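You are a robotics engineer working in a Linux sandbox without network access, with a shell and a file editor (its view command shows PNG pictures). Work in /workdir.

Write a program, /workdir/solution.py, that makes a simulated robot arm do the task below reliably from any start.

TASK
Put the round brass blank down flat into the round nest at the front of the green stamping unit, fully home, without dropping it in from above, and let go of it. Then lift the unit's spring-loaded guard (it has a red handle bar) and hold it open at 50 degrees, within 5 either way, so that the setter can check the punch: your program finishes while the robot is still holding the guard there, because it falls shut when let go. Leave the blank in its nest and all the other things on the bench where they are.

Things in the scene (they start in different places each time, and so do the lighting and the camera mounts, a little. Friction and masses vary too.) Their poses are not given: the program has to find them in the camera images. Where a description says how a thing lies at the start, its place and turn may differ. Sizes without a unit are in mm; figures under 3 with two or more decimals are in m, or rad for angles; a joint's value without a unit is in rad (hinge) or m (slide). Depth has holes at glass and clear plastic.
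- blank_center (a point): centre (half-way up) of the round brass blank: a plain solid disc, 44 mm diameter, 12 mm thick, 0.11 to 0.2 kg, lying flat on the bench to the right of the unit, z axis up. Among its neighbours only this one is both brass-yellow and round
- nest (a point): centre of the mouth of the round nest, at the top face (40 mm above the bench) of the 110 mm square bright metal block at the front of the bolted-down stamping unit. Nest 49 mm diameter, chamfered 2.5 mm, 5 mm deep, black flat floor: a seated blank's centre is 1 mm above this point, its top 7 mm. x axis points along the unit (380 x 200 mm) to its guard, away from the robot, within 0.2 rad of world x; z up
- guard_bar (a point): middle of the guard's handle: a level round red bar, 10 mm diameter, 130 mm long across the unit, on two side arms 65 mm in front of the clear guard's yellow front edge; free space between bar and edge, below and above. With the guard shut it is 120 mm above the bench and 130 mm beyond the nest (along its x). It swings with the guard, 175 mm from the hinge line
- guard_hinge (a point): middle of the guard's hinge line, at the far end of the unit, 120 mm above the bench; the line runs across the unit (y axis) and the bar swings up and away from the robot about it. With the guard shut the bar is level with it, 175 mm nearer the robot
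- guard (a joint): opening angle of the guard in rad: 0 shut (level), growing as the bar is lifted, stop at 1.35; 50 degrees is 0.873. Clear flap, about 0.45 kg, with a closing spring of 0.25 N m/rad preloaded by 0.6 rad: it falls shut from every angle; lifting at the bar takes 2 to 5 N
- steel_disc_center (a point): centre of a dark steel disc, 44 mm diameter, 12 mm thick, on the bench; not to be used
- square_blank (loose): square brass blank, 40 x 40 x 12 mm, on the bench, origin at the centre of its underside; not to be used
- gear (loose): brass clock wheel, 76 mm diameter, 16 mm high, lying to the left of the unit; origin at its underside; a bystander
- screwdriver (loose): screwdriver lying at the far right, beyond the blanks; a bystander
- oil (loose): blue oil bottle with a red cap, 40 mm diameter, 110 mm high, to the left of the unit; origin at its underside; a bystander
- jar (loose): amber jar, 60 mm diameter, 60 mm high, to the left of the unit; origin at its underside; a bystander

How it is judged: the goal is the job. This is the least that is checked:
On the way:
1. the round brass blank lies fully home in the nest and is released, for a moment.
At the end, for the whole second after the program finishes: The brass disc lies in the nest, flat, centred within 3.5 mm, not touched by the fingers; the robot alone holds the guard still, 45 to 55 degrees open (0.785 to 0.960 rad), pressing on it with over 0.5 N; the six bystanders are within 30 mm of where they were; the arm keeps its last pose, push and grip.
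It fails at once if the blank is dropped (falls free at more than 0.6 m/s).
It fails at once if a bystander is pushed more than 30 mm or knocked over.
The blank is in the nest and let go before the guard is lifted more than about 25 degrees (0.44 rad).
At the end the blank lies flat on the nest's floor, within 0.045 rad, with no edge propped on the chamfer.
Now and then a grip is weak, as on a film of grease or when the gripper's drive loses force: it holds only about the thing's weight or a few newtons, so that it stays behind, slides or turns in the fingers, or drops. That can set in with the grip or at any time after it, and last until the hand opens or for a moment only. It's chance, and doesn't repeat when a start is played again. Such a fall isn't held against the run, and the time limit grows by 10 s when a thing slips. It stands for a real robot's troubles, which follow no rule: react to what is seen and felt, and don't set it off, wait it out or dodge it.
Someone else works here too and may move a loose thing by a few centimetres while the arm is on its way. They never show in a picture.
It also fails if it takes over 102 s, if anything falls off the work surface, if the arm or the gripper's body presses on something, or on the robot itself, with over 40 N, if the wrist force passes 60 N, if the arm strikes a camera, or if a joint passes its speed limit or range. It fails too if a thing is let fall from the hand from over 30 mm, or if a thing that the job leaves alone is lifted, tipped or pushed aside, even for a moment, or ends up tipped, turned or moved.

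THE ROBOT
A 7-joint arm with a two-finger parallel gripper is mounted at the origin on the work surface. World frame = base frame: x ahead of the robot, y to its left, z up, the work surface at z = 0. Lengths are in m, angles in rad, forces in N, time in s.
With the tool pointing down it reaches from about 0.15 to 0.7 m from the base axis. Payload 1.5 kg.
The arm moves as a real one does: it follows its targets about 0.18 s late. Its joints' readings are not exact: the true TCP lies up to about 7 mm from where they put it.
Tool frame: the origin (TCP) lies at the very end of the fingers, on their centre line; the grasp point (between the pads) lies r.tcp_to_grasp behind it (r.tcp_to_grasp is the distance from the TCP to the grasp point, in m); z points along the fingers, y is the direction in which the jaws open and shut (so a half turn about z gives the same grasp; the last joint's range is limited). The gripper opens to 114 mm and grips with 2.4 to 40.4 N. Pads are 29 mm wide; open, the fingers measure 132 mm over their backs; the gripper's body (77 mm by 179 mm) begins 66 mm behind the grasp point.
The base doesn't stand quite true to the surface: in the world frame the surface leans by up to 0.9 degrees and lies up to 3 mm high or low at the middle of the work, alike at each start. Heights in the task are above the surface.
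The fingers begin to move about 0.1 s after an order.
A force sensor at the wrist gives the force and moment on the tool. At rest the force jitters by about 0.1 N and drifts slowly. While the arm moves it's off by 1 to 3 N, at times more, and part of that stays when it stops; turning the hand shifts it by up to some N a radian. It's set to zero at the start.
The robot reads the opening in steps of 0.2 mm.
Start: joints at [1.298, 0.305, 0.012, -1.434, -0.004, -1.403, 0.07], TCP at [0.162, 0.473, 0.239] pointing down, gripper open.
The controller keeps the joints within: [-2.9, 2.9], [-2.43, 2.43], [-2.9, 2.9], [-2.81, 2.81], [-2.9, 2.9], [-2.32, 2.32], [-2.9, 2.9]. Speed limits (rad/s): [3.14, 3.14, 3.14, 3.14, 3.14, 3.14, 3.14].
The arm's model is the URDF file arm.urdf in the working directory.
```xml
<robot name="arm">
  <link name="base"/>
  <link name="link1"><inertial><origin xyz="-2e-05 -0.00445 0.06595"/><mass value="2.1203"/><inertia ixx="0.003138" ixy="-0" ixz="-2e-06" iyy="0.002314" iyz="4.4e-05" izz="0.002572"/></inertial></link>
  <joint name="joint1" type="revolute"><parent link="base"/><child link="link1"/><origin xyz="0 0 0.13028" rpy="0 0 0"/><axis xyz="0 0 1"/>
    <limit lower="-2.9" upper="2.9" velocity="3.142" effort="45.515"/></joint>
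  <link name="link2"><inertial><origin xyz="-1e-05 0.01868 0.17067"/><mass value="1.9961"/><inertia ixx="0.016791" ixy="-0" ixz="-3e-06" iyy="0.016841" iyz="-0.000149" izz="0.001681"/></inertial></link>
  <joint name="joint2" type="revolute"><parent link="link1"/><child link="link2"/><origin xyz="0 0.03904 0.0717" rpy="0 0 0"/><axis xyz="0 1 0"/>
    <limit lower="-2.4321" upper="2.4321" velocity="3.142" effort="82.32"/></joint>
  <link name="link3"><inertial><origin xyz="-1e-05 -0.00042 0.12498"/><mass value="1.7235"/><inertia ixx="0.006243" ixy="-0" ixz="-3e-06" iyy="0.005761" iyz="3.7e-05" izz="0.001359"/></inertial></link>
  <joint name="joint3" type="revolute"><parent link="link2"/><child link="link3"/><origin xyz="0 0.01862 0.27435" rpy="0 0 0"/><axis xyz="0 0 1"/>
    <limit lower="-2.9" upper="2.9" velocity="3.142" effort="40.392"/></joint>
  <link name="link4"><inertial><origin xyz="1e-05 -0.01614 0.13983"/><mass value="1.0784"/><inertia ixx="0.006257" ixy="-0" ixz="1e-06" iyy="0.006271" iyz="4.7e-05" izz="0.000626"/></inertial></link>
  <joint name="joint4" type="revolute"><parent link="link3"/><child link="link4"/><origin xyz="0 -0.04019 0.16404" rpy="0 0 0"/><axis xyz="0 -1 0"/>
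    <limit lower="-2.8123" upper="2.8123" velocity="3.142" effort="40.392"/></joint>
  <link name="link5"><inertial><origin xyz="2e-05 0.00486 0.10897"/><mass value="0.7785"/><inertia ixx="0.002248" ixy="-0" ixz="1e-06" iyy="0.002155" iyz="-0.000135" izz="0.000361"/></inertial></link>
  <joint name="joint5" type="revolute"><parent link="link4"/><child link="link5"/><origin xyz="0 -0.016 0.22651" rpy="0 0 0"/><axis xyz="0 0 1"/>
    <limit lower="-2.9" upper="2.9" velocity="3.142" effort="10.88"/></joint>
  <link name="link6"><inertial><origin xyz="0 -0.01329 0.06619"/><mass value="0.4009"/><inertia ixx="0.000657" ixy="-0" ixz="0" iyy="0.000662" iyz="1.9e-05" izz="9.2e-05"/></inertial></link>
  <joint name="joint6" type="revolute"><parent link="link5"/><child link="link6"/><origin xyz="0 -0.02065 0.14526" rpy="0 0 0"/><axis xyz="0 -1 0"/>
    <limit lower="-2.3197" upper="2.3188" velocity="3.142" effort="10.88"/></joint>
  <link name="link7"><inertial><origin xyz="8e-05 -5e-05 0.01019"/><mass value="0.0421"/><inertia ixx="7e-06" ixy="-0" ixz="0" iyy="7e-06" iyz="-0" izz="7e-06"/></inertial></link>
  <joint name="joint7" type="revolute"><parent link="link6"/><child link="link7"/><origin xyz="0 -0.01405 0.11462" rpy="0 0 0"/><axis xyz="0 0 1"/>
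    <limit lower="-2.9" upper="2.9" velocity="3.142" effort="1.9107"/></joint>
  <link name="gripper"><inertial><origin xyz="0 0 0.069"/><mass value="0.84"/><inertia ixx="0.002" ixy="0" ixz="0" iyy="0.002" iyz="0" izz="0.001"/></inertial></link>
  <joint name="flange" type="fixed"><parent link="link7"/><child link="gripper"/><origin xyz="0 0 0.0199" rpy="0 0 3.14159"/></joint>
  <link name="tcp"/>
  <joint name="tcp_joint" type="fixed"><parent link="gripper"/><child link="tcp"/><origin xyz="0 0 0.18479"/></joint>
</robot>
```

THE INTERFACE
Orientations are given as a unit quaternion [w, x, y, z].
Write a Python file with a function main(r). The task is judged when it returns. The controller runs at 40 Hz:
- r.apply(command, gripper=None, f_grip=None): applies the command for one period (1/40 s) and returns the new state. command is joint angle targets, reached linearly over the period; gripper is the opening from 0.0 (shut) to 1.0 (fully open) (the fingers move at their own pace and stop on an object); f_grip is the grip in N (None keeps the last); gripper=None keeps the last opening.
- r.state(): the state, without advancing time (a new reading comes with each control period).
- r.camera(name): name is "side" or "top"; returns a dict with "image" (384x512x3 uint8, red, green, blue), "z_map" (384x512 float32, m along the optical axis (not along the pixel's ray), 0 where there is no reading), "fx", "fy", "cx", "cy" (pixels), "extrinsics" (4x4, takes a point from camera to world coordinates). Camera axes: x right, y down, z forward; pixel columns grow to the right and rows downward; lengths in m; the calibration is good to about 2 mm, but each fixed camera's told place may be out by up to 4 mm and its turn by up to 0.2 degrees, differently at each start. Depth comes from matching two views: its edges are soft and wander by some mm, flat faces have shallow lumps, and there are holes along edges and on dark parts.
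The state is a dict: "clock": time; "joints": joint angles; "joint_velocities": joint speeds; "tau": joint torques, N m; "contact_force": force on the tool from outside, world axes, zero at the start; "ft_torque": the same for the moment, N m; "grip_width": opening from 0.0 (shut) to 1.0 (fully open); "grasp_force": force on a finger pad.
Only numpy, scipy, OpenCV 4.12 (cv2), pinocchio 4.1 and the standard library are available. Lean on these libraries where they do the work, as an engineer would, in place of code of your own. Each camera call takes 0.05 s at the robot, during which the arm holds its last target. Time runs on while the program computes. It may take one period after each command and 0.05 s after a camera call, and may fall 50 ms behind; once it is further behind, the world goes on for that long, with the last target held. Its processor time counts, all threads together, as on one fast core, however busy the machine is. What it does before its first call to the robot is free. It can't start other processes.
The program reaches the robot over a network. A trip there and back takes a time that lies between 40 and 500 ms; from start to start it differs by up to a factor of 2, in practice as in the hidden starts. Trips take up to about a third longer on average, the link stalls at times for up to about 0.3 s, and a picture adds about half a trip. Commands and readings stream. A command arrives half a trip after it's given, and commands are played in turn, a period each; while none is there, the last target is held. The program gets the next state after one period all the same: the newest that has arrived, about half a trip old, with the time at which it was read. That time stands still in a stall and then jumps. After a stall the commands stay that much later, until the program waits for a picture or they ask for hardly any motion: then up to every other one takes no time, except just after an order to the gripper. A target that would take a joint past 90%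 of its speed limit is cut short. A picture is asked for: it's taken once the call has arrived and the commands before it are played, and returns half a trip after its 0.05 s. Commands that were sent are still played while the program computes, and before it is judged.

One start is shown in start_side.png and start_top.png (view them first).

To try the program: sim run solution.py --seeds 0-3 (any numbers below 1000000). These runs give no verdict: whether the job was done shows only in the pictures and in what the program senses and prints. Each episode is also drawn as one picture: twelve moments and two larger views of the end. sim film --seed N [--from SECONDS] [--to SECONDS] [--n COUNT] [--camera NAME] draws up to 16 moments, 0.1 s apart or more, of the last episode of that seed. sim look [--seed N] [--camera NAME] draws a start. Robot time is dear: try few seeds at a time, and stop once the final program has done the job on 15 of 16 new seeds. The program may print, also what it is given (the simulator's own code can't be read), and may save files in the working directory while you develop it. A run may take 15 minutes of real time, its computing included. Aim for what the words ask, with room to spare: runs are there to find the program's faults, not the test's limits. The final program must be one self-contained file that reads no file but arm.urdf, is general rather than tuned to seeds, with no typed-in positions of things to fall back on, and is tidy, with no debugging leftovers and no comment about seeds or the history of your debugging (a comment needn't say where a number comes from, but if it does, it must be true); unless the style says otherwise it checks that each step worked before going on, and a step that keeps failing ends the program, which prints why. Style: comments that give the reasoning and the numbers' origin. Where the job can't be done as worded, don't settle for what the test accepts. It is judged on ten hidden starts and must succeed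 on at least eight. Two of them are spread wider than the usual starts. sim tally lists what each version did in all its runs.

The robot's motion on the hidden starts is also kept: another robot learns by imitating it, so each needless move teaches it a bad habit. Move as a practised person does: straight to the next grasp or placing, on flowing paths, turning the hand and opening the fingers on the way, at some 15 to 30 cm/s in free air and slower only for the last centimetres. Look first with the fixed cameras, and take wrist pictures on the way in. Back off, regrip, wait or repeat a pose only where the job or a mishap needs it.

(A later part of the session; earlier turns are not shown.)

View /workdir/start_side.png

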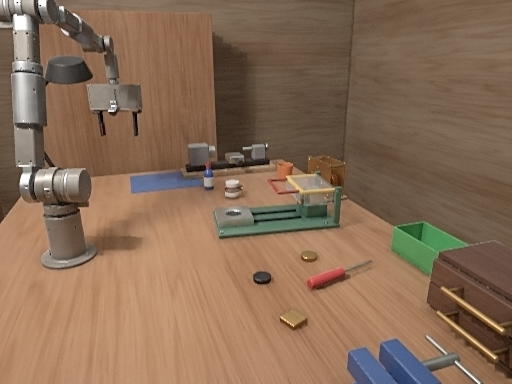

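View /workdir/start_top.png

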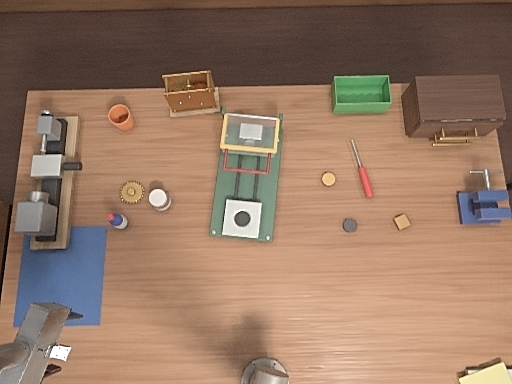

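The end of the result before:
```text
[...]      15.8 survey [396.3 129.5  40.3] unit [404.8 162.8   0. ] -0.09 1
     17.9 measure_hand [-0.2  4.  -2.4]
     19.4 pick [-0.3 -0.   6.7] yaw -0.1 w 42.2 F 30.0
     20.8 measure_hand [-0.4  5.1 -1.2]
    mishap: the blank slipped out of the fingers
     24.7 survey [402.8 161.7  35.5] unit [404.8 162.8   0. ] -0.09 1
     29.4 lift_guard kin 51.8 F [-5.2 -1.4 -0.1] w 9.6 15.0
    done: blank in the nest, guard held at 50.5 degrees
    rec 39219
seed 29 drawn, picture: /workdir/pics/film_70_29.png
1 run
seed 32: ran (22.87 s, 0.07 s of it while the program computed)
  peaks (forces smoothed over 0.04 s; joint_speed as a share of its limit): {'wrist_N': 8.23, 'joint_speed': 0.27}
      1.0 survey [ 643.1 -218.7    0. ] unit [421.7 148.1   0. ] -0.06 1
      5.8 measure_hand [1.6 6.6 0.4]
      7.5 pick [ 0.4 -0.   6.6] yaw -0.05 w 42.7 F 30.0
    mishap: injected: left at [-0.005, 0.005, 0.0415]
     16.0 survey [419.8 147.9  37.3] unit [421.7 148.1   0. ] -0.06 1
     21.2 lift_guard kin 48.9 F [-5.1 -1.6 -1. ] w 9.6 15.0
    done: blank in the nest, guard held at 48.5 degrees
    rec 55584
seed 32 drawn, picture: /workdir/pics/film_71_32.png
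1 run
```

```bash
cd /workdir && wc -l solution.py && sed -n 1,460p solution.py
```

```bash
cd /workdir && sed -n 461,920p solution.py
```

```bash
cd /workdir && ls; ls pics | tail -20; ls data | tail; cat dev/rec.py; sim tally | tail -30
```

```text
931 solution.py
"""Seat the round brass blank in the stamping unit's nest, then hold the guard open at 50 degrees.

The nest leaves 2.5 mm of room round the blank, while cameras and joint readings are each out by
several mm. So the hand is measured in the same side camera as the blank and the nest, where the
camera's errors cancel, and the wrist force decides when the blank is home.

Positions are in metres in the bench frame: the world frame levelled so that the bench is z = 0.
"""
from collections import deque, namedtuple

import cv2
import numpy as np
import pinocchio as pin
from scipy import ndimage
from scipy.spatial import cKDTree
from scipy.spatial.transform import Rotation, Slerp

# Sizes given in the task.
PERIOD = 1 / 40
JAW_TRAVEL = 0.114
BLANK_RADIUS, BLANK_HEIGHT = 0.022, 0.012
SQUARE_HALF = 0.020
BLOCK_HALF, BLOCK_TOP = 0.055, 0.040
NEST_RADIUS, NEST_FLOOR = 0.0245, 0.035
BAR_RADIUS, BAR_HALF = 0.005, 0.065
HINGE = np.array([0.305, 0.0, 0.120])       # in the unit's frame: origin on the bench below the nest
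GUARD_ARM, GUARD_GOAL = 0.175, np.radians(50)
FINGER_THICK, PAD_HALF = 0.009, 0.0145      # (132 - 114) / 2 thick, 29 wide
BODY_CLEAR = np.array([0.055, 0.090])       # half outline of the gripper's body, its bracket included
SENSOR_TO_TCP = 0.185                       # the wrist sensor is at the flange (arm.urdf)
BODY_START = 0.0775                         # behind the fingertips: 66 + 11.5

# Sizes measured in the camera images.
PLATE = np.array([[-0.060, -0.100, 0.0], [0.320, 0.100, 0.015]])        # unit's base, unit frame
HOUSING = np.array([[-0.021, -0.089, -0.1835], [0.021, 0.089, -0.0985]])  # gripper's housing, tool frame
FINGER = np.array([[-PAD_HALF, 0.0015, -0.050], [PAD_HALF, 0.009, -0.001]])  # as seen, y from the opening

# The nest swallows the blank's lower 5 mm. Fingertips 6.5 mm above its underside therefore stay
# 1.5 mm clear of the block and still have 5.5 mm of its side to hold.
GRIP_HEIGHT = 0.0065
BLANK_OPENING = 0.060       # 8 mm each side: ample once the hand is measured, slim between neighbours
BLANK_GRIP = 30.0           # N; firm, so that the blank keeps level on so short a bite
LOOK_HEIGHT = 0.050         # fingertips this far over the blank's underside don't hide it from the side
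CARRY_HEIGHT = 0.078        # the gripper's body passes over the guard, the blank over the block
BAR_OPENING = 0.044         # leaves the far finger some 30 mm short of the guard's front edge
BAR_GRIP = 15.0             # N; three times the largest lifting force, yet the bar can turn
BAR_TILT = np.radians(22)   # puts the near pad under the bar, yet keeps the wrist away from straight
HIGH = 0.180                # fingertips above everything on the bench, the shut guard included
SPEED, ACCELERATION, TURN_RATE = 0.28, 0.8, 0.9
SETTLING = 0.16             # s; time constant with which the joint readings close in on a held target
TRIES = 4

X, Y, Z = np.eye(3)
Pose = namedtuple("Pose", "pos rot")


class Mishap(Exception):
    """A step went wrong in a way that another try may mend."""


class GiveUp(Exception):
    """The job cannot go on."""


# ---------------------------------------------------------------- geometry

def turn(vector):
    return Rotation.from_rotvec(vector).as_matrix()


def unit_vector(v):
    return v / np.linalg.norm(v, axis=-1, keepdims=True)


def to_bench(pose, points):
    return np.asarray(points) @ pose.rot.T + pose.pos


def to_local(pose, points):
    return (np.asarray(points) - pose.pos) @ pose.rot


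def yaw_of(direction):
    return np.arctan2(direction[1], direction[0])


def near(a, b):
    """Whether two places are the same one, give or take the cameras' disagreement."""
    return np.linalg.norm((a - b)[:2]) < 0.014


def hand_rotation(yaw, up=Z):
    """Fingers pointing against `up`, jaws opening along the heading `yaw`."""
    jaw = turn(yaw * Z)[:, 0]
    jaw = unit_vector(jaw - (jaw @ up) * up)
    return np.column_stack([np.cross(up, jaw), jaw, -up])


def levelling(plane):
    """World-to-bench transform for a bench at z = plane . (x, y, 1)."""
    rot = turn([-plane[1], plane[0], 0.0])
    return Pose(-plane[2] * rot[:, 2], rot)


def bar_position(unit, angle):
    return to_bench(unit, HINGE + GUARD_ARM * np.array([-np.cos(angle), 0.0, np.sin(angle)]))


# ---------------------------------------------------------------- outlines
# An outline is an array (edges, 8, 3): eight points along each edge that a camera should see.

def edge(a, b):
    """The middle of a straight edge; near its ends the neighbouring edges blur it."""
    a, b = np.asarray(a), np.asarray(b)
    return a + np.linspace(0.12, 0.88, 8)[:, None] * (b - a)


def arcs(radius, z, start=0.0, stop=2 * np.pi, count=8):
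    ends = np.linspace(start, stop, count + 1)
    a = np.linspace(ends[:-1], ends[1:], 8, axis=1)
    return np.stack([radius * np.cos(a), radius * np.sin(a), np.full_like(a, z)], axis=-1)


def box_outline(box, eye):
    """Those edges of a box (low corner, high corner) that bound a face turned to the eye."""
    facing = np.array([eye < box[0], eye > box[1]])
    edges = []
    for along in range(3):
        i, j = (along + 1) % 3, (along + 2) % 3
        for si, sj in np.ndindex(2, 2):
            if facing[si, i] or facing[sj, j]:
                ends = np.array(box, float)
                ends[:, i], ends[:, j] = box[si][i], box[sj][j]
                edges.append(edge(*ends))
    return np.array(edges)


def disc_outline(view, pose):
    """The blank's upper rim and the near part of its lower rim; `pose` is at its underside."""
    front = yaw_of(to_local(pose, view.eye))
    rims = [arcs(BLANK_RADIUS, BLANK_HEIGHT), arcs(BLANK_RADIUS, 0.0, front - 1.2, front + 1.2, 3)]
    return to_bench(pose, np.concatenate(rims))


def square_outline(view, pose):
    box = [[-SQUARE_HALF, -SQUARE_HALF, 0.0], [SQUARE_HALF, SQUARE_HALF, BLANK_HEIGHT]]
    edges = box_outline(box, to_local(pose, view.eye))
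    return to_bench(pose, edges[np.ptp(edges[..., 2], axis=1) == 0])


def block_outline():
    corners = BLOCK_HALF * np.array([[-1, -1, 0], [1, -1, 0], [1, 1, 0], [-1, 1, 0]]) + BLOCK_TOP * Z
    sides = [edge(a, b) for a, b in zip(corners, np.roll(corners, 1, axis=0))]
    return np.concatenate([sides, arcs(NEST_RADIUS, NEST_FLOOR + 0.001)])


def bar_outline():
    """The shut guard's handle bar from above, in the unit's frame."""
    middle = HINGE - GUARD_ARM * X
    return np.array([edge(middle + s * X - BAR_HALF * Y, middle + s * X + BAR_HALF * Y)
                     for s in (-BAR_RADIUS, BAR_RADIUS)])


# ---------------------------------------------------------------- seeing

class View:
    """One picture with its depth, in the bench frame as this camera sees the bench."""

    def __init__(self, shot, plane=None):
        self.image, self.depth = shot["image"], shot["z_map"]
        self.focal = np.array([shot["fx"], shot["fy"]])
        self.centre = np.array([shot["cx"], shot["cy"]])
        self.valid = self.depth > 0
        v, u = np.indices(self.depth.shape, dtype=np.float32)
        rays = np.dstack([(u - shot["cx"]) / shot["fx"], (v - shot["cy"]) / shot["fy"], np.ones_like(u)])
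        points = (rays * self.depth[..., None]).astype(np.float32)
        camera = Pose(shot["extrinsics"][:3, 3], shot["extrinsics"][:3, :3])
        if plane is None:
            plane = self.fit_bench(to_bench(camera, points[::2, ::2][self.valid[::2, ::2]]))
        self.plane, level = plane, levelling(plane)
        self.eye, self.rot = to_bench(level, camera.pos), level.rot @ camera.rot
        self.points = cv2.transform(points, np.column_stack([self.rot, self.eye]))
        self.smooth = cv2.GaussianBlur(self.image.astype(np.float32), (0, 0), 0.6)

    @staticmethod
    def fit_bench(points):
        """Plane through the bench in front of the robot, shedding whatever lies on it."""
        x, y, z = points.T
        points = points[(x > 0.15) & (x < 0.7) & (y > -0.5) & (y < 0.3) & (abs(z) < 0.025)]
        if len(points) < 1000:
            raise GiveUp("a camera does not see the bench")
        basis, z = np.column_stack([points[:, :2], np.ones(len(points))]), points[:, 2]
        plane = np.array([0.0, 0.0, np.median(z)])
        for band in (0.008, 0.005, 0.004, 0.004):   # down to twice the depth noise
            on = abs(z - basis @ plane) < band
            plane = np.linalg.lstsq(basis[on], z[on], rcond=None)[0]
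        return plane

    def raised(self, mask=True, size=2):
        """The points in `mask` that stand above the bench; specks under `size` pixels are noise."""
        mask = (mask & self.valid & (self.points[..., 2] > 0.0055)).astype(np.uint8)
        return self.points[ndimage.binary_opening(mask, np.ones((size, size)))]

    def project(self, points):
        local = (points - self.eye) @ self.rot
        return (local[..., :2] / local[..., 2:] * self.focal + self.centre).astype(np.float32)

    def colour(self, pixels):
        grid = pixels.reshape(-1, pixels.shape[-2], 2)
        found = cv2.remap(self.smooth, grid, None, cv2.INTER_CUBIC, borderMode=cv2.BORDER_REPLICATE)
        return found.reshape(*pixels.shape[:-1], 3)

    def shows_brass(self, point):
        ring = point + arcs(0.008, 0.0, count=2).reshape(-1, 3)
        return is_brass(np.median(self.colour(self.project(ring)), axis=0))

    def depth_error(self, points):
        """How much farther than `points` the surface seen at their pixels is, where there is depth."""
        seen = cv2.remap(self.depth, self.project(points)[None], None, cv2.INTER_NEAREST)[0]
        return (seen - (points - self.eye) @ self.rot[:, 2])[seen > 0]

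    def contrast(self, outline):
        """Mean colour step across an outline's edges. Either sign counts, since lighting decides
        which side is brighter, and the root keeps one gleaming edge from outvoting the rest."""
        pixels = self.project(outline)
        across = 0.6 * unit_vector(np.gradient(pixels, axis=-2))[..., ::-1] * np.float32([1, -1])
        step = (self.colour(pixels + across) - self.colour(pixels - across)).mean(axis=-2)
        return (np.sqrt(np.linalg.norm(step, axis=-1) + 4) - 2).mean(axis=-1)

    def align(self, outline, reach, axes=(X, Y), steps=(0.002, 0.0004)):
        """Shift along two axes that lays an outline best on the picture, and its contrast there."""
        best = np.zeros(3)
        for step in steps:
            n = round(reach / step)
            shifts = best + step * np.mgrid[-n:n + 1, -n:n + 1].reshape(2, -1).T @ np.array(axes)
            scores = self.contrast(outline + shifts[:, None, None])
            best, reach = shifts[scores.argmax()], step
        return best, scores.max()


def is_brass(colour):
    """Blue over green is 0.60 to 0.75 on brass and 0.84 or more on steel; green over red shuts out
    green paint and red plastic. Wood passes too, so height above the bench has to rule that out."""
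    red, green, blue = np.moveaxis(np.asarray(colour, np.float32), -1, 0)
    limit = np.where(green > 250, 0.95, 0.81)     # in a glare, green clips before blue does
    return (blue < limit * green) & (green > 0.62 * red) & (green < 1.05 * red)


def find_unit(top):
    """The unit's frame from above: a 110 mm square 40 mm high, with the handle bar beyond it."""
    height = cv2.medianBlur(np.where(top.valid, top.points[..., 2], 0), 3)
    labels, count = ndimage.label(ndimage.binary_opening(abs(height - BLOCK_TOP) < 0.010, iterations=2))
    areas = ndimage.sum_labels(top.depth ** 2 / top.focal.prod(), labels, np.arange(1, count + 1))
    model = np.concatenate([block_outline(), bar_outline()])
    found = []
    for label in 1 + np.flatnonzero(abs(areas / (2 * BLOCK_HALF) ** 2 - 0.9) < 0.35):
        centre = top.points[(labels == label) & top.valid].mean(axis=0) * [1, 1, 0]
        yaw = 0.0
        for span, step in ((0.4, 0.02), (0.03, 0.004)):     # twice the stated range of turns
            yaws = yaw + np.arange(-span, span + step / 2, step)
            outlines = np.array([to_bench(Pose(centre, turn(a * Z)), model) for a in yaws])
            best = top.contrast(outlines).argmax()
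            shift, score = top.align(outlines[best], 0.004)
            centre, yaw = centre + shift, yaws[best]
        found.append((score, Pose(centre, turn(yaw * Z))))
    score, unit = max(found, key=lambda f: f[0], default=(0.0, None))
    if score < 4.0:     # the real block scores about 9
        raise GiveUp("the stamping unit is not to be seen")
    return unit


def unit_from_side(side, unit):
    """The same frame as the side camera places it. Along its view one edge is easily taken for the
    next, so the depth of the block's and the plate's near faces leads, and the edges refine it."""
    (x0, y0, _), (_, y1, top) = PLATE
    faces = to_bench(unit, np.hstack([
        np.mgrid[-0.04:0.04:24j, -BLOCK_HALF:-BLOCK_HALF:1j, 0.022:0.033:5j].reshape(3, -1),
        np.mgrid[-0.045:0.15:60j, y0:y0:1j, 0.005:0.011:3j].reshape(3, -1)]).T)
    by_depth = np.zeros(3)
    for _ in range(4):
        gaps = side.depth_error(faces + by_depth)
        if len(gaps) < len(faces) / 3:
            raise GiveUp("the side camera does not see the stamping unit")
        by_depth += np.median(gaps) * Y
    by_depth -= 0.002 * Y       # on average such narrow faces read 2 mm farther than their edges

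    # The block can look as dull as its surroundings, so the plate's edges beside it count as well.
    plate = [edge([x0, y0, top], [x0, y1, top])]
    plate += [edge([x, y0, z], [x + 0.06, y0, z]) for x in (x0, 0.0) for z in (0.0, top)]
    block = [edge([x, -BLOCK_HALF, top], [x, -BLOCK_HALF, BLOCK_TOP]) for x in (-BLOCK_HALF, BLOCK_HALF)]
    outline = to_bench(unit, np.concatenate([block_outline(), plate, block])) + by_depth
    shift, _ = side.align(outline, 0.016, axes=(X, Y / 3))
    return Pose(unit.pos + by_depth + shift * [1, 0.5, 0], unit.rot)    # in y, half way between the two


def brass_patches(view, unit, bench_only=False):
    """Points of each low, blank-sized brass surface to the right of the unit, or on it."""
    x, y, z = np.moveaxis(view.points, -1, 0)
    low = z < (0.030 if bench_only else 0.065)
    points = view.raised(is_brass(view.image) & low & (x > 0.15) & (x < 0.78) & (y > -0.65), size=3)
    local = to_local(unit, points)
    on_unit = (local[:, 1] > PLATE[0, 1] - 0.005) & (local[:, 0] > PLATE[0, 0] - 0.005)
    points = points[(local[:, 1] < PLATE[1, 1]) & ~(on_unit & bench_only)]
    crowd = cKDTree(points).query_ball_point(points, BLANK_RADIUS, return_length=True)
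    patches = []
    while len(crowd) and crowd.max() >= 30:     # a blank covers some 100 to 300 pixels
        seed = crowd.argmax()
        centre = points[seed]
        for _ in range(3):
            distance = np.linalg.norm(points - centre, axis=1) / BLANK_RADIUS
            patch = points[distance < 1.3]
            centre = patch.mean(axis=0)
        crowd[distance < 1.6] = crowd[seed] = 0
        # A blank's top spreads 11 mm (sd) both ways and then ends; a wooden wall is thin or goes on.
        broad = np.linalg.eigvalsh(np.cov(patch[:, :2].T))[0] > 0.007 ** 2
        alone = (distance < 1.6).sum() < 1.2 * len(patch)
        # The steel disc's rim mirrors the wood, so the middle has to be brass as well.
        if broad and alone and view.shows_brass(centre) and not any(near(centre, p.mean(axis=0)) for p in patches):
            patches.append(patch)
    return patches


def resting_pose(patch):
    """Pose of the underside of a blank whose top face is `patch`. After a fall it may lie on the
    unit or lean on something; depth lumps alone can feign a lean of a few degrees."""
    centre = patch.mean(axis=0)
    core = patch[np.linalg.norm(patch - centre, axis=1) < 0.75 * BLANK_RADIUS]
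    centre[2] = np.median(core[:, 2])
    if centre[2] < BLANK_HEIGHT + 0.003:
        return Pose(centre * [1, 1, 0], np.eye(3))
    slope = np.linalg.lstsq((core - centre)[:, :2], (core - centre)[:, 2], rcond=None)[0]
    rot = np.eye(3)
    if np.linalg.norm(slope) > 0.12:
        rot = Rotation.align_vectors([np.append(-slope, 1.0)], [Z])[0].as_matrix()
    return Pose(centre - BLANK_HEIGHT * rot[:, 2], rot)


def fit_disc(view, pose, reach=0.008):
    shift, score = view.align(disc_outline(view, pose), reach)
    return Pose(pose.pos + shift, pose.rot), score


def offset_in_nest(view, unit, height):
    """How far from the nest's middle the yellow on the grey block is centred, taken to lie at `height`.
    (An outline would snap to the nest's own rim.)"""
    grid = np.dstack([*np.mgrid[-0.04:0.04:41j, -0.04:0.04:41j], np.zeros((41, 41))]) @ unit.rot.T
    colour = view.colour(view.project(unit.pos + grid + height * Z))
    yellow = (colour[..., 0] - colour[..., 2]) / (colour.sum(axis=-1) + 100)    # the 100 discounts dark gaps
    grey, brass = np.percentile(yellow, [40, 90])   # the blank covers nearly a quarter of the grid
    weight = np.clip((yellow - grey) / max(brass - grey, 1e-6), 0.3, 0.7) - 0.3
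    return np.tensordot(weight, grid, 2) / max(weight.sum(), 1e-6)


def find_blank(top, unit):
    """From above: the round blank's pose, and the places of the other brass things near it."""
    poses, roundness = [], []
    for patch in brass_patches(top, unit):
        pose = resting_pose(patch)
        x, y, z = to_local(unit, pose.pos)
        if z > 0.003 and PLATE[0, 0] - 0.02 < x < 0.2 and y > PLATE[0, 1] - 0.02:
            # Only the blank is ever brought onto the unit, whose many edges would spoil an outline fit.
            if np.hypot(x, y) < 0.012:
                face = to_bench(pose, BLANK_HEIGHT * Z)
                shift = unit.pos + offset_in_nest(top, unit, face[2]) - face * [1, 1, 0]
                pose = Pose(pose.pos + shift, pose.rot)
            roundness.append(np.inf)
        else:
            pose, as_disc = fit_disc(top, pose)
            squares = (square_outline(top, Pose(pose.pos, pose.rot @ turn(a * Z)))
                       for a in np.radians(np.arange(0, 90, 7.5)))
            roundness.append(as_disc / max(top.align(square, 0.003, steps=(0.001,))[1] for square in squares))
        poses.append(pose)
    if max(roundness, default=0.0) < 1.0:   # the disc scores about 1.15, the square about 0.85
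        raise Mishap("no round brass blank is to be seen")
    blank = poses.pop(int(np.argmax(roundness)))
    return blank, [pose.pos for pose in poses]


def guard_angle(side, unit):
    """The opening at which the handle's bar and side arms (65 mm long) cover the reddest pixels."""
    ends = [np.array([-GUARD_ARM, y, 0.0]) for y in (-BAR_HALF, BAR_HALF)]
    handle = np.concatenate([edge(*ends)] + [edge(end, end + 0.065 * X) for end in ends])
    angles = np.radians(np.arange(0, 77, 0.5))
    colour = side.colour(side.project(to_bench(unit, [to_bench(Pose(HINGE, turn(a * Y)), handle) for a in angles])))
    redness = colour @ [1, -2, 1] / (colour.sum(axis=-1) + 60)      # next to nothing on brown and orange
    return angles[ndimage.gaussian_filter1d(redness.mean(axis=1), 2).argmax()]


def grasp_yaw(blank, obstacles, wanted):
    """The jaws' heading nearest to `wanted` that keeps fingers and gripper body off the neighbours."""
    obstacles = obstacles[np.linalg.norm((obstacles - blank.pos)[:, :2], axis=1) < 0.13]
    local = to_local(blank, obstacles)
    # Off the bench, the noisy depth of whatever bears the blank is among the points too.
    lowest = GRIP_HEIGHT + (-0.001 if blank.pos[2] < 0.002 else 0.007)
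    beside = (local[:, 2] > lowest) & (np.linalg.norm(local[:, :2], axis=1) > BLANK_RADIUS + 0.008)
    tall = local[:, 2] > BODY_START - 0.010
    # The last joint stands at about azimuth - yaw - 90 degrees, and ends at -2.9.
    yaws = np.arange(-1.9, yaw_of(blank.pos) + 1.15, 0.05)
    room = []
    for yaw in yaws:
        flat = abs((obstacles - blank.pos) @ hand_rotation(yaw, blank.rot[:, 2]))[:, :2]
        finger = abs(flat[beside] - [0, (BLANK_OPENING + FINGER_THICK) / 2]) - [PAD_HALF, FINGER_THICK / 2]
        gaps = np.linalg.norm(np.maximum(np.vstack([finger, flat[tall] - BODY_CLEAR]), 0), axis=1)
        room.append(np.sort(np.append(gaps, np.ones(3)))[2])    # two stray points don't make a thing
    room = np.array(room)
    enough = yaws[room >= min(0.012, 0.9 * room.max())]
    return enough[abs(enough - wanted).argmin()], room.max()


def hand_error(side, hand, opening):
    """Where the side camera sees the hand, less where the joint readings put it. Depth on the
    housing gives the part along the line of sight; edges in the picture give the parts across it."""
    eye = to_local(hand, side.eye)
    outline = [box_outline(HOUSING, eye)]
    for sign in (-1, 1):
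        edges = box_outline(np.sort((FINGER + opening / 2 * Y) * [1, sign, 1], axis=0), eye)
        outline.append(edges[edges[..., 2].max(axis=1) > FINGER[0, 2]])     # the finger goes on upwards
    outline = to_bench(hand, np.concatenate(outline))

    # The face turned most squarely to the camera, without its soft rim and the bracket at mid-width.
    inset = HOUSING + [[0.010], [-0.010]]
    face = np.stack(np.meshgrid(*np.linspace(*inset, 20).T), axis=-1).reshape(-1, 3)
    axis = 0 if abs(eye[0]) > 0.6 * abs(eye[1]) else 1
    face[:, axis] = HOUSING[int(eye[axis] > 0), axis]
    face = to_bench(hand, np.unique(face[abs(face[:, 1]) > 0.030], axis=0))

    sight = unit_vector(hand.pos + 0.07 * Z - side.eye)
    across = unit_vector(np.cross(sight, Z))
    error = np.zeros(3)
    for reach in (0.014, 0.002):    # camera and joint errors together, then what is left
        error += side.align(outline + error, reach, (across, np.cross(across, sight)))[0]
        gaps = side.depth_error(face + error)
        gaps = gaps[abs(gaps) < 0.025]
        if len(gaps) < len(face) / 2:
            raise Mishap("the hand is not where the side camera should see it")
        error += sight * np.median(gaps) / (sight @ side.rot[:, 2])

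    # Height matters most. The housing's top face gives it a second time, from depth alone.
    x, y, z = to_local(hand, side.points[side.valid] - error).T
    above = HOUSING[0, 2] - z[(abs(x) < 0.012) & (abs(y) > 0.036) & (abs(y) < 0.080) & (abs(z - HOUSING[0, 2]) < 0.012)]
    return error + (np.median(above) / 2 * Z if len(above) > 15 else 0.0)


# ---------------------------------------------------------------- moving

def rounded(points, radius):
    """A polyline with its corners replaced by parabolas that begin up to `radius` before them."""
    points = np.array(points)
    points = points[np.r_[True, np.linalg.norm(np.diff(points, axis=0), axis=1) > 1e-5]]
    path, t = [points[:1]], np.linspace(0, 1, 16)[:, None]
    for i in range(1, len(points) - 1):
        ends = []
        for j in (i - 1, i + 1):
            leg = points[j] - points[i]
            share = 1.0 if j in (0, len(points) - 1) else 0.5   # an inner leg serves two corners
            ends.append(points[i] + leg * min(share, radius / np.linalg.norm(leg)))
        path.append((1 - t) ** 2 * ends[0] + 2 * t * (1 - t) * points[i] + t ** 2 * ends[1])
    return np.vstack(path + [points[-1:]])
```

```text
def timed(path, speed, slow):
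    """A position for each period along a path, and the share of the way done by then.
    `slow` is (length, speed) of a slower last stretch."""
    along = np.r_[0, np.cumsum(np.linalg.norm(np.diff(path, axis=0), axis=1))]
    length = max(along[-1], 1e-6)
    s = np.linspace(0, length, 401)
    middle = (s[1:] + s[:-1]) / 2
    limit = np.minimum(2 * ACCELERATION * np.minimum(middle, length - middle),
                       slow[1] ** 2 + 2 * ACCELERATION * np.maximum(length - slow[0] - middle, 0))
    t = np.r_[0, np.cumsum(np.diff(s) / np.minimum(np.sqrt(limit), speed))]
    s = np.interp(np.arange(-3, t[-1] / PERIOD + 5) * PERIOD, t, s)
    s = np.convolve(s, np.ones(5) / 5, "valid")     # takes the jerk out of the speed changes
    return np.column_stack([np.interp(s, along, c) for c in path.T]), np.clip(s / length, 0, 1)


class Arm:
    """Cartesian moves of the TCP in the bench frame, corrected by the hand's measured error."""

    def __init__(self, robot):
        self.model = pin.buildModelFromUrdf("arm.urdf")
        self.data, self.tcp = self.model.createData(), self.model.getFrameId("tcp")
        self.robot, self.states = robot, deque([robot.state()], maxlen=8)
        self.command = np.array(self.states[-1]["joints"])
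        self.base, self.error = Pose(np.zeros(3), np.eye(3)), np.zeros(3)
        self.order = {}

    def kinematics(self, joints):
        pin.framesForwardKinematics(self.model, self.data, np.asarray(joints))
        frame = self.data.oMf[self.tcp]
        return Pose(to_bench(self.base, frame.translation) + self.error, self.base.rot @ frame.rotation)

    @property
    def target(self):
        return self.kinematics(self.command)

    @property
    def hand(self):
        return self.kinematics(self.states[-1]["joints"])

    @property
    def opening(self):
        return self.states[-1]["grip_width"] * JAW_TRAVEL

    def mean(self, key, count=8):
        return np.mean([state[key] for state in list(self.states)[-count:]], axis=0)

    def jaws(self, opening, force=None):
        """Order the fingers, with the next command."""
        self.order = {"gripper": opening / JAW_TRAVEL, "f_grip": force}

    def tick(self):
        self.states.append(self.robot.apply(self.command.copy(), **self.order))
        self.order = {}

    def step(self, pose):
        """One period towards a nearby pose. The spare joint keeps the elbow up (joint 3 near zero)."""
        for posture in (0.05, 0.0, 0.0):
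            now = self.target
            miss = np.r_[(pose.pos - now.pos) @ self.base.rot, pin.log3(pose.rot @ now.rot.T) @ self.base.rot]
            jac = pin.computeFrameJacobian(self.model, self.data, self.command, self.tcp, pin.LOCAL_WORLD_ALIGNED)
            pull = -posture * self.command * (np.arange(7) == 2)
            change = pull + jac.T @ np.linalg.solve(jac @ jac.T + 1e-5 * np.eye(6), miss - jac @ pull)
            self.command = np.clip(self.command + change,
                                   self.model.lowerPositionLimit + 0.03, self.model.upperPositionLimit - 0.03)
        if np.linalg.norm(self.target.pos - pose.pos) > 0.003:
            raise GiveUp("the arm cannot reach %s" % pose.pos.round(3))
        self.tick()

    def follow(self, points, rot=None, speed=SPEED, slow=(0.0, 0.0), radius=0.05, until=None):
        """One flowing move through `points`, turning to `rot` on the way.
        Breaks off and returns True as soon as `until()` holds."""
        start = self.target
        turning = Slerp([0, 1], Rotation.from_matrix([start.rot, start.rot if rot is None else rot]))
        path = rounded([start.pos, *points], radius)
        length = np.linalg.norm(np.diff(path, axis=0), axis=1).sum()
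        speed = min(speed, max(length, 0.001) * TURN_RATE / max(turning.rotvecs.max(), -turning.rotvecs.min(), 1e-6))
        positions, share = timed(path, speed, slow)
        share = np.minimum(share / 0.85, 1)     # the turn is done before the last stretch
        for pos, rotation in zip(positions, turning(share ** 2 * (3 - 2 * share)).as_matrix()):
            self.step(Pose(pos, rotation))
            if until and until():
                return True
        return False

    def wait(self, seconds, until=None):
        for _ in range(round(seconds / PERIOD)):
            self.tick()
            if until and until():
                return True
        return False

    def picture(self, name):
        """A picture, and the hand's pose when it was taken, provided the arm was coming to rest."""
        before = self.states[-1]
        shot = self.robot.camera(name)
        after = self.robot.state()
        self.states.append(after)
        # The call takes one and a half trips plus 0.05 s, and the picture is one trip newer than the
        # reading before it. Between the two readings the joints settle exponentially.
        span = max(after["clock"] - before["clock"], 0.1)
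        at_picture, at_end = np.exp(-np.array([(span - 0.05) / 1.5, span]) / SETTLING)
        share = (at_picture - at_end) / (1 - at_end)
        return shot, self.kinematics(share * before["joints"] + (1 - share) * after["joints"])


# ---------------------------------------------------------------- the job

class Job:
    """Everything is kept in the side camera's bench frame, because the hand is measured there."""

    def __init__(self, robot):
        self.arm = Arm(robot)
        shots = [self.arm.picture(name)[0] for name in ("top", "side")]
        self.top, self.side = View(shots[0]), View(shots[1])
        self.arm.base = levelling((self.top.plane + self.side.plane) / 2)
        self.top_unit = find_unit(self.top)
        self.unit = unit_from_side(self.side, self.top_unit)
        self.top_to_side = self.unit.pos - self.top_unit.pos
        self.heading, self.floor = yaw_of(self.unit.rot[:, 0]), self.unit.pos + NEST_FLOOR * Z
        self.blank = self.other_brass = self.clutter = None

    # Looking

    def look(self):
        shot, hand = self.arm.picture("side")
        self.side = View(shot, self.side.plane)
        return hand

    def measure_hand(self):
        arm = self.arm
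        arm.wait(0.25)      # the arm trails its targets; by the picture it is within about 1 mm of rest
        arm.wait(1.0, lambda: np.linalg.norm(arm.hand.pos - arm.target.pos) < 0.006)
        hand = self.look()
        arm.error = arm.error + hand_error(self.side, hand, arm.opening)

    def survey(self):
        """Tell the blank from its neighbours, in the last picture from above."""
        blank, others = find_blank(self.top, self.top_unit)
        self.blank = Pose(blank.pos + self.top_to_side, blank.rot)
        self.other_brass = [place + self.top_to_side for place in others]
        things = self.top.raised(self.top.points[..., 2] < HIGH)
        self.clutter = things[np.linalg.norm(things - blank.pos, axis=1) > 0.034] + self.top_to_side

    def search_from_above(self):
        """The arm hides its own work from the top camera, so draw it up and in for the picture."""
        here = self.arm.target.pos
        tucked = 0.22 * unit_vector(here * [1, 1, 0]) + (HIGH + 0.02) * Z
        if np.linalg.norm(here - tucked) > 0.02:
            self.arm.follow([[*here[:2], max(here[2], HIGH)], tucked], hand_rotation(self.heading))
            self.arm.wait(0.2)
        self.top = View(self.arm.picture("top")[0], self.top.plane)
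        self.survey()

    def track_blank(self):
        """The blank in the last side picture, or None. Round and square look alike from there, so it is
        the brass patch at the blank's place, or else the only new one, if the square has stayed put."""
        if self.blank.pos[2] < 0.002:
            places = [patch.mean(axis=0) for patch in brass_patches(self.side, self.unit, bench_only=True)]
            places = [p for p in places if p[2] < BLANK_HEIGHT + 0.003]
            found = [p for p in places if near(p, self.blank.pos)]
            if not found and all(self.depth_gap(Pose(p, np.eye(3))) < 0.009 for p in self.other_brass):
                found = [p for p in places if np.linalg.norm(self.clutter - p, axis=1).min() > 0.010]
            if len(found) == 1:
                place = found[0] * [1, 1, 0]
                fitted, _ = fit_disc(self.side, Pose(place, np.eye(3)), 0.006)
                return Pose((2 * fitted.pos + place) / 3, np.eye(3))    # edges and depth err independently
        return self.blank if self.sees_blank(self.blank) else None      # as it was seen from above

    def depth_gap(self, pose):
        """How far behind the top of a blank at `pose` the side camera sees: some 25 mm if none is there."""
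        gaps = self.side.depth_error(to_bench(pose, arcs(0.011, BLANK_HEIGHT, count=3).reshape(-1, 3)))
        return np.median(gaps) if len(gaps) else 0.0

    def sees_blank(self, pose):
        return abs(self.depth_gap(pose)) < 0.009 and self.side.shows_brass(to_bench(pose, BLANK_HEIGHT * Z))

    def blank_is_seated(self):
        """Seated, it is within 2.5 mm of the middle. This only backs up what was felt: the side
        camera looks along y at a low angle, so shading alone shifts y by up to 10 mm."""
        off = abs(offset_in_nest(self.side, self.unit, BLOCK_TOP + 0.003))  # middle of what stands proud
        return off[0] < 0.005 and off[1] < 0.014 and self.sees_blank(Pose(self.floor, np.eye(3)))

    def jaw_rotation(self, obstacles):
        yaw, room = grasp_yaw(self.blank, obstacles, self.heading)
        if room < 0.002:
            raise Mishap("there is no room for the fingers beside the blank")
        return hand_rotation(yaw, self.blank.rot[:, 2])

    # Ways

    def round_guard(self, start, goal):
        """A waypoint, if one is needed, that keeps a low move to or from the nest off the handle."""
        line = to_local(self.unit, np.linspace(start, goal, 50))
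        if not np.any((line[:, 0] > 0.075) & (abs(line[:, 1]) < 0.125)):
            return []
        return [to_bench(self.unit, [0.060, -0.130, CARRY_HEIGHT])]

    def go_over_blank(self, rot):
        here, goal = self.arm.target.pos, self.blank.pos + LOOK_HEIGHT * self.blank.rot[:, 2]
        self.arm.jaws(BLANK_OPENING)
        if here[2] > HIGH - 0.01:       # stay over the guard and the bottle until nearly there
            back = (here - goal) * [1, 1, 0]
            corner = goal + back * min(1.0, 0.04 / max(np.linalg.norm(back), 1e-6))
            self.arm.follow([[*corner[:2], HIGH], goal], rot, slow=(0.015, 0.08), radius=0.10)
        else:
            level = max(here[2], goal[2])
            way = self.round_guard(here, goal) if np.linalg.norm((goal - here)[:2]) > 0.08 else []
            self.arm.follow([[*here[:2], level], *way, [*goal[:2], level], goal], rot)

    # The blank

    def pick(self):
        """Take the blank; returns where the middle of its underside then is, in the tool frame."""
        arm = self.arm
        rot = self.jaw_rotation(self.clutter)
        for _ in range(TRIES):      # once, unless someone has moved it meanwhile
            self.go_over_blank(rot)
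            self.measure_hand()
            expected, self.blank = self.blank, self.track_blank()
            if self.blank is None:
                raise Mishap("the blank is not where it was")
            # A neighbour may have been moved as well; whatever is higher in this picture is the hand.
            below = self.side.points[..., 2] < self.blank.pos[2] + 0.7 * LOOK_HEIGHT
            rot = self.jaw_rotation(np.vstack([self.clutter, self.side.raised(below)]))
            # A small shift is made good on the way down; after a large one a finger may have hidden its rim.
            if np.linalg.norm(self.blank.pos - expected.pos) < 0.035 and rot[:, 1] @ arm.target.rot[:, 1] > 0.94:
                break
            print("things have moved: lining up again")
        else:
            raise Mishap("the blank keeps moving")

        up, rest = self.blank.rot[:, 2], arm.mean("contact_force")

        def blocked():
            return (arm.mean("contact_force", 3) - rest) @ up > 6.0     # twice the error while moving

        # Lined up and turned before the fingertips come level with the neighbours.
        way = [self.blank.pos + 0.035 * up, self.blank.pos + GRIP_HEIGHT * up]
        if arm.follow(way, rot, speed=0.15, slow=(0.010, 0.04), radius=0.015, until=blocked) or arm.wait(0.1, blocked):
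            raise Mishap("a finger came down on something")
        for _ in range(TRIES):
            arm.jaws(0.0, BLANK_GRIP)
            firm = arm.wait(1.3, lambda: arm.mean("grasp_force", 3) > 0.9 * BLANK_GRIP)
            if not self.holds_blank():
                raise Mishap("the fingers closed to %.1f mm, not on the blank" % (1000 * arm.opening))
            if firm:    # the jaws have centred it; along the pads and in height it stays as it lay
                return to_local(arm.hand, self.blank.pos) * [1, 0, 1]
            print("the grip is weak: gripping again")
            self.let_go()
        raise Mishap("the grip stays weak")

    def holds_blank(self):
        return abs(self.arm.opening - 2 * BLANK_RADIUS) < 0.004

    def carry(self, in_hand):
        """Bring the blank 10 mm over the nest; returns the TCP's place for the seated blank."""
        arm, rot = self.arm, hand_rotation(self.heading)
        here, home = arm.target.pos, self.floor - rot @ in_hand
        level = max(CARRY_HEIGHT, here[2] + 0.025)
        way = [[*here[:2], level], *self.round_guard(here, home), [*home[:2], level], home + 0.015 * Z]
        if not arm.follow(way, rot, until=lambda: not self.holds_blank()):
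            self.measure_hand()
        if not self.holds_blank():
            raise Mishap("the blank slipped out of the fingers")
        return home

    def seat(self, home):
        """Lower the blank until the nest's floor carries it; returns whether it plainly does.
        The chamfer ends 2.5 mm above the floor, so a touch higher than that is the chamfer or the rim,
        unless the blank has shifted in the pads."""
        arm, aim, press = self.arm, home.copy(), 0.0015     # the arm gives about 4 N a millimetre
        rest_force, rest_moment = arm.mean("contact_force"), arm.mean("ft_torque")
        self.blank, caught, last_stop = None, False, np.inf

        def height():
            return arm.hand.pos[2] - home[2]

        def touching():
            return arm.mean("contact_force", 2)[2] - rest_force[2] > 2.0 and height() < 0.011

        def felt():
            return touching() or not self.holds_blank()

        for _ in range(8):
            way = [aim + min(arm.target.pos[2] - home[2], 0.008) * Z, aim - press * Z]
            if not arm.follow(way, speed=0.05, slow=(0.007 + press, 0.012), radius=0.002, until=felt):
                arm.wait(0.9, felt)
            if not self.holds_blank():
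                raise Mishap("the blank slipped out of the fingers")
            if not touching():
                press += 0.002
                continue
            if height() < 0.0018:
                # Much lower, it may be the fingertips that rest on the block; and in a weak grip
                # it may have been the pads that gave way, not the chamfer.
                return height() > -0.0018 and not (caught and arm.mean("grasp_force") < 0.9 * BLANK_GRIP)

            # The arm is soft sideways, so some pressure is mostly enough to slide down the chamfer.
            caught = True
            arm.follow([aim + max(height() - 0.005, -press) * Z])
            if arm.wait(0.7, lambda: height() < 0.001):
                continue
            if height() < 0.003 and abs(height() - last_stop) < 0.0005:
                return False    # a step aside has changed nothing: no slope, so most likely the floor
            last_stop = height()
            print("stuck %.1f mm above the floor: stepping aside" % (1000 * last_stop))
            force, moment = arm.mean("contact_force") - rest_force, arm.mean("ft_torque") - rest_moment
            moment -= np.cross(-(SENSOR_TO_TCP + GRIP_HEIGHT) * Z, force)
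            # The chamfer pushes the blank towards the middle, and it is borne on the side away from that.
            inwards = unit_vector((force + np.cross(moment, Z) / BLANK_RADIUS) * [1, 1, 0])
            # Friction in the joints keeps the blank pressed down until the target is some 3 mm higher.
            step = (0.0025 if last_stop < 0.0045 else 0.004) * inwards      # chamfer, rim
            clear = aim + (last_stop + 0.004) * Z
            arm.follow([clear, clear + step], radius=0.002)
            arm.wait(0.3)
            arm.wait(1.0, lambda: not touching())
            aim += step
        return False

    def let_go(self):
        self.arm.jaws(BLANK_OPENING)
        if not self.arm.wait(1.5, lambda: self.arm.opening > 2 * BLANK_RADIUS + 0.002):
            raise GiveUp("the fingers do not open")

    def release(self):
        """Take the pressure off first, so that the fingertips don't drag on the block as they part.
        They move 0.1 s after the order, sooner than the arm does, so the next move may follow at once."""
        self.arm.follow([[*self.arm.target.pos[:2], self.arm.hand.pos[2] + 0.0005]])
        self.arm.jaws(BLANK_OPENING)
        self.arm.wait(0.1)

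    def recover_blank(self):
        """Open the hand and find the blank again: from the side if it may be lying on the bench."""
        arm, here = self.arm, self.arm.target.pos
        on_bench = self.blank is not None and self.blank.pos[2] < 0.002
        if arm.opening > BLANK_RADIUS:      # whatever may be between the fingers stays down there
            self.let_go()
        if here[2] < LOOK_HEIGHT - 0.010:
            arm.follow([[*here[:2], LOOK_HEIGHT]])
        self.let_go()       # by now a fallen blank has come to rest, too
        if on_bench:
            self.look()
            self.blank = self.track_blank()
            if self.blank is not None:
                return
        self.blank = None
        self.search_from_above()

    # The guard

    def bar_grasp(self, angle):
        """The hand's pose for a guard angle. The hand keeps its tilt, so the round bar rolls on the
        near pad, which bears it, from 20 mm up the pad towards the tip."""
        rot = turn(-BAR_TILT * self.unit.rot[:, 1]) @ hand_rotation(self.heading)
        return Pose(bar_position(self.unit, angle) + (0.020 - BAR_RADIUS * angle) * rot[:, 2], rot)

    def holds_bar(self):
        return abs(self.arm.opening - 2 * BAR_RADIUS) < 0.005

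    def swing(self, start, stop, until=None):
        way = [self.bar_grasp(a).pos for a in np.linspace(start, stop, 12)[1:]]
        return self.arm.follow(way, speed=0.16, until=until)

    def reach_bar(self):
        """Up out of the nest and in one arc over the bar, narrowing the fingers once they are clear."""
        arm, grasp = self.arm, self.bar_grasp(0.0)
        here = arm.target.pos
        entry = grasp.pos - 0.060 * grasp.rot[:, 2]

        def watch():
            if arm.target.pos[2] > BLOCK_TOP + 0.06:
                arm.jaws(BAR_OPENING)
            return arm.hand.pos[2] > BLOCK_TOP + 0.03 and np.linalg.norm(arm.mean("contact_force", 3)) > 20.0

        if arm.follow([[*here[:2], entry[2]], entry, grasp.pos], grasp.rot, slow=(0.015, 0.06), until=watch):
            raise GiveUp("the hand met something on its way to the guard's bar")

    def grip_bar(self):
        """Close on the bar. The picture taken meanwhile shows the nest, with the hand out of the way."""
        arm = self.arm
        arm.jaws(0.0, BAR_GRIP)
        arm.tick()
        self.look()
        arm.wait(1.0, lambda: arm.states[-1]["grasp_force"] > 0.7 * BAR_GRIP and arm.opening < 0.015)
        if self.holds_bar():    # closing has drawn the hand onto the bar: the arc starts from there
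            grasp = self.bar_grasp(0.0)
            arm.error = arm.error + grasp.rot[:, 1] * (grasp.rot[:, 1] @ (grasp.pos - arm.hand.pos))

    def leave_bar(self):
        self.arm.jaws(BAR_OPENING)
        self.arm.wait(0.3)
        hand = self.arm.target
        self.arm.follow([hand.pos - 0.07 * hand.rot[:, 2]])

    def lift_guard(self):
        """Swing the gripped bar up, and check by picture and by grip that it stays there."""
        arm, angle, aim = self.arm, 0.0, GUARD_GOAL + np.radians(2)     # the arm yields that much to the load

        def lost():
            return not self.holds_bar()

        for _ in range(3):
            if lost() or self.swing(angle, aim, lost) or arm.wait(0.3, lost):
                break
            self.look()
            seen = guard_angle(self.side, self.unit)
            if arm.wait(0.1, lost) or abs(seen - GUARD_GOAL) > np.radians(12):
                break
            if abs(seen - GUARD_GOAL) < np.radians(3):
                return seen
            angle, aim = aim, aim + GUARD_GOAL - seen
        raise Mishap("the guard does not stay open (fingers %.1f mm apart)" % (1000 * arm.opening))

    def regrip_bar(self):
        """Back down the same arc, which sets the guard down if it is still on a finger, and grip anew."""
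        arm = self.arm
        if arm.opening < BAR_RADIUS:    # empty, and they must come down either side of the bar
            arm.jaws(BAR_OPENING)
            arm.wait(0.3)
        bar = to_local(self.unit, arm.target.pos - self.bar_grasp(0.0).pos + bar_position(self.unit, 0.0)) - HINGE
        self.swing(np.arctan2(bar[2], -bar[0]), 0.0)
        arm.jaws(BAR_OPENING)
        arm.wait(1.2, lambda: arm.opening > 0.6 * BAR_OPENING)
        self.grip_bar()

    # All of it

    def load_blank(self):
        """Ends with the blank seen in the nest and the fingers on the bar."""
        for attempt in range(TRIES + 1):
            try:
                if attempt == 0:
                    self.survey()
                else:
                    self.recover_blank()
                off = self.blank.pos - self.floor
                already_home = np.linalg.norm(off[:2]) < 0.0029 and off[2] < 0.0025
                if not already_home:
                    plainly_home = self.seat(self.carry(self.pick()))
                    self.release()
                    if not plainly_home:
                        raise Mishap("the floor was not plainly felt")
                self.reach_bar()
                self.grip_bar()
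                if already_home or self.blank_is_seated():
                    return
                self.leave_bar()
                raise Mishap("the blank is not seen in the nest")
            except Mishap as mishap:
                print("mishap:", mishap)
        raise GiveUp("the blank could not be seated")

    def open_guard(self):
        for attempt in range(TRIES):
            try:
                if attempt > 0:
                    self.regrip_bar()
                return self.lift_guard()
            except Mishap as mishap:
                print("mishap:", mishap)
```

```text
arm.urdf
data
dev
pics
solution.py
start_side.png
start_top.png
film_63_14.png
film_63_15.png
film_63_21.png
film_63_22.png
film_63_23.png
film_63_24.png
film_63_25.png
film_63_26.png
film_64_27.png
film_65_28.png
film_66_29.png
film_67_30.png
film_68_33.png
film_69_31.png
film_6_1.png
film_70_29.png
film_71_32.png
part_0_5.png
side.png
top.png
r_68370.pkl
r_72177.pkl
r_73264.pkl
r_75425.pkl
r_76932.pkl
r_83883.pkl
r_92133.pkl
r_92169.pkl
r_96421.pkl
s
import sys,pickle,os,numpy as np
sys.path.insert(0,'/workdir');sys.dont_write_bytecode=True
import solution as S
np.set_printoptions(precision=1,suppress=True,linewidth=200)
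class Rec:
    def __init__(s,r):s.r=r;s.log=[];s.pics=[];s.marks=[];s.job=None;s.tcp_to_grasp=r.tcp_to_grasp
    def state(s):return s.r.state()
    def apply(s,q,**k):
        st=s.r.apply(q,**k);s.log.append((q,k,st));return st
    def camera(s,n):
        c=s.r.camera(n);s.pics.append((n,c,s.r.state(),len(s.log)));return c
def kin(j):
    h=j.arm.hand;b=S.to_local(j.unit,h.pos-.0157*h.rot[:,2])-S.HINGE;return np.degrees(np.arctan2(b[2],-b[0]))
def run(r,main=S.main):
    R=Rec(r)
    def wrap(cls,name,show=None):
        f=getattr(cls,name)
        def g(*a,**k):
            if cls is S.Job:R.job=a[0]
            R.marks.append((name,len(R.log)));o=f(*a,**k)
            if show:print('%5.1f'%r.state()['clock'],name,*show(a[0],o))
            return o
        setattr(cls,name,g)
    J=S.Job
    wrap(J,'survey',lambda j,o:(j.blank.pos*1e3,'unit',j.unit.pos*1e3,round(j.heading,2),len(j.other_brass)))
    wrap(J,'measure_hand',lambda j,o:(j.arm.error*1e3,))
    wrap(J,'pick',lambda j,o:(o*1e3,'yaw',round(S.yaw_of(j.arm.hand.rot[:,1]),2),'w',round(j.arm.opening*1e3,1),'F',round(j.arm.states[-1]['grasp_force'],1)))
    def carry(j,o):j._home=o;return()
    wrap(J,'carry');f=J.carry
    def c(j,i):j._home=f(j,i);return j._home
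    J.carry=c
    wrap(J,'seat',lambda j,o:(o,(j.arm.hand.pos-j._home)*1e3,'gf %.1f'%j.arm.states[-1]['grasp_force']))
    wrap(J,'blank_is_seated',lambda j,o:(o,S.offset_in_nest(j.side,j.unit,.043)[:2]*1e3,'F',j.arm.mean('contact_force',3),'w',round(j.arm.opening*1e3,1)))
    wrap(J,'lift_guard',lambda j,o:('kin %.1f'%kin(j),'F',j.arm.mean('contact_force',3),'w',round(j.arm.opening*1e3,1),round(j.arm.states[-1]['grasp_force'],1)))
    for n in('release','reach_bar','grip_bar','recover_blank','regrip_bar'):wrap(J,n)
    try:main(R)
    finally:
        k='%05d'%int(abs(R.pics[0][1]['extrinsics'][0,3])*1e7%1e5);print('rec',k);j=R.job
        pickle.dump(dict(log=R.log,pics=R.pics,marks=R.marks,extra=getattr(R,'extra',None),base=tuple(j.arm.base),unit=tuple(j.unit)),open('/workdir/data/r_%s.pkl'%k,'wb'))
def main(r):run(r)
versions 1-5: 24 runs
version 6, dev/cal.py: 4 runs, on seeds 2-5; peak wrist force 24 N, highest fall 0 mm, largest shift of a thing to be left alone 0 mm
version 7, dev/rec.py: 5 runs, on seeds 3,5-8; peak wrist force 20 N, highest fall 0 mm, largest shift of a thing to be left alone 0 mm
version 8, dev/rec.py: 22 runs, on seeds 3,8-26; peak wrist force 22 N, highest fall 0 mm, largest shift of a thing to be left alone 0 mm
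version 9, dev/cal2.py: 8 runs, on seeds 9,11-12,14-15,21-23; peak wrist force 24 N, highest fall 1 mm, largest shift of a thing to be left alone 0 mm
version 10, dev/f1.py: 1 runs, on seeds 27; peak wrist force 21 N, highest fall 1 mm, largest shift of a thing to be left alone 0 mm
version 11, dev/f2.py: 1 runs, on seeds 28; peak wrist force 17 N, highest fall 1 mm, largest shift of a thing to be left alone 0 mm
version 12, dev/f3.py: 1 runs, on seeds 29; peak wrist force 3 N, highest fall 1 mm, largest shift of a thing to be left alone 0 mm
version 13, dev/f4.py: 1 runs, on seeds 30; peak wrist force 6 N, highest fall 0 mm, largest shift of a thing to be left alone 0 mm
version 14, dev/f1.py: 1 runs, on seeds 33; peak wrist force 24 N, highest fall 5 mm, largest shift of a thing to be left alone 0 mm
version 15, dev/f2.py: 1 runs, on seeds 31; peak wrist force 7 N, highest fall 2 mm, largest shift of a thing to be left alone 0 mm
version 16, dev/f3.py: 1 runs, on seeds 29; peak wrist force 15 N, highest fall 1 mm, largest shift of a thing to be left alone 0 mm
version 17, dev/f4.py: 1 runs, on seeds 32; peak wrist force 8 N, highest fall 1 mm, largest shift of a thing to be left alone 0 mm
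The program as it stands hasn't run.
```

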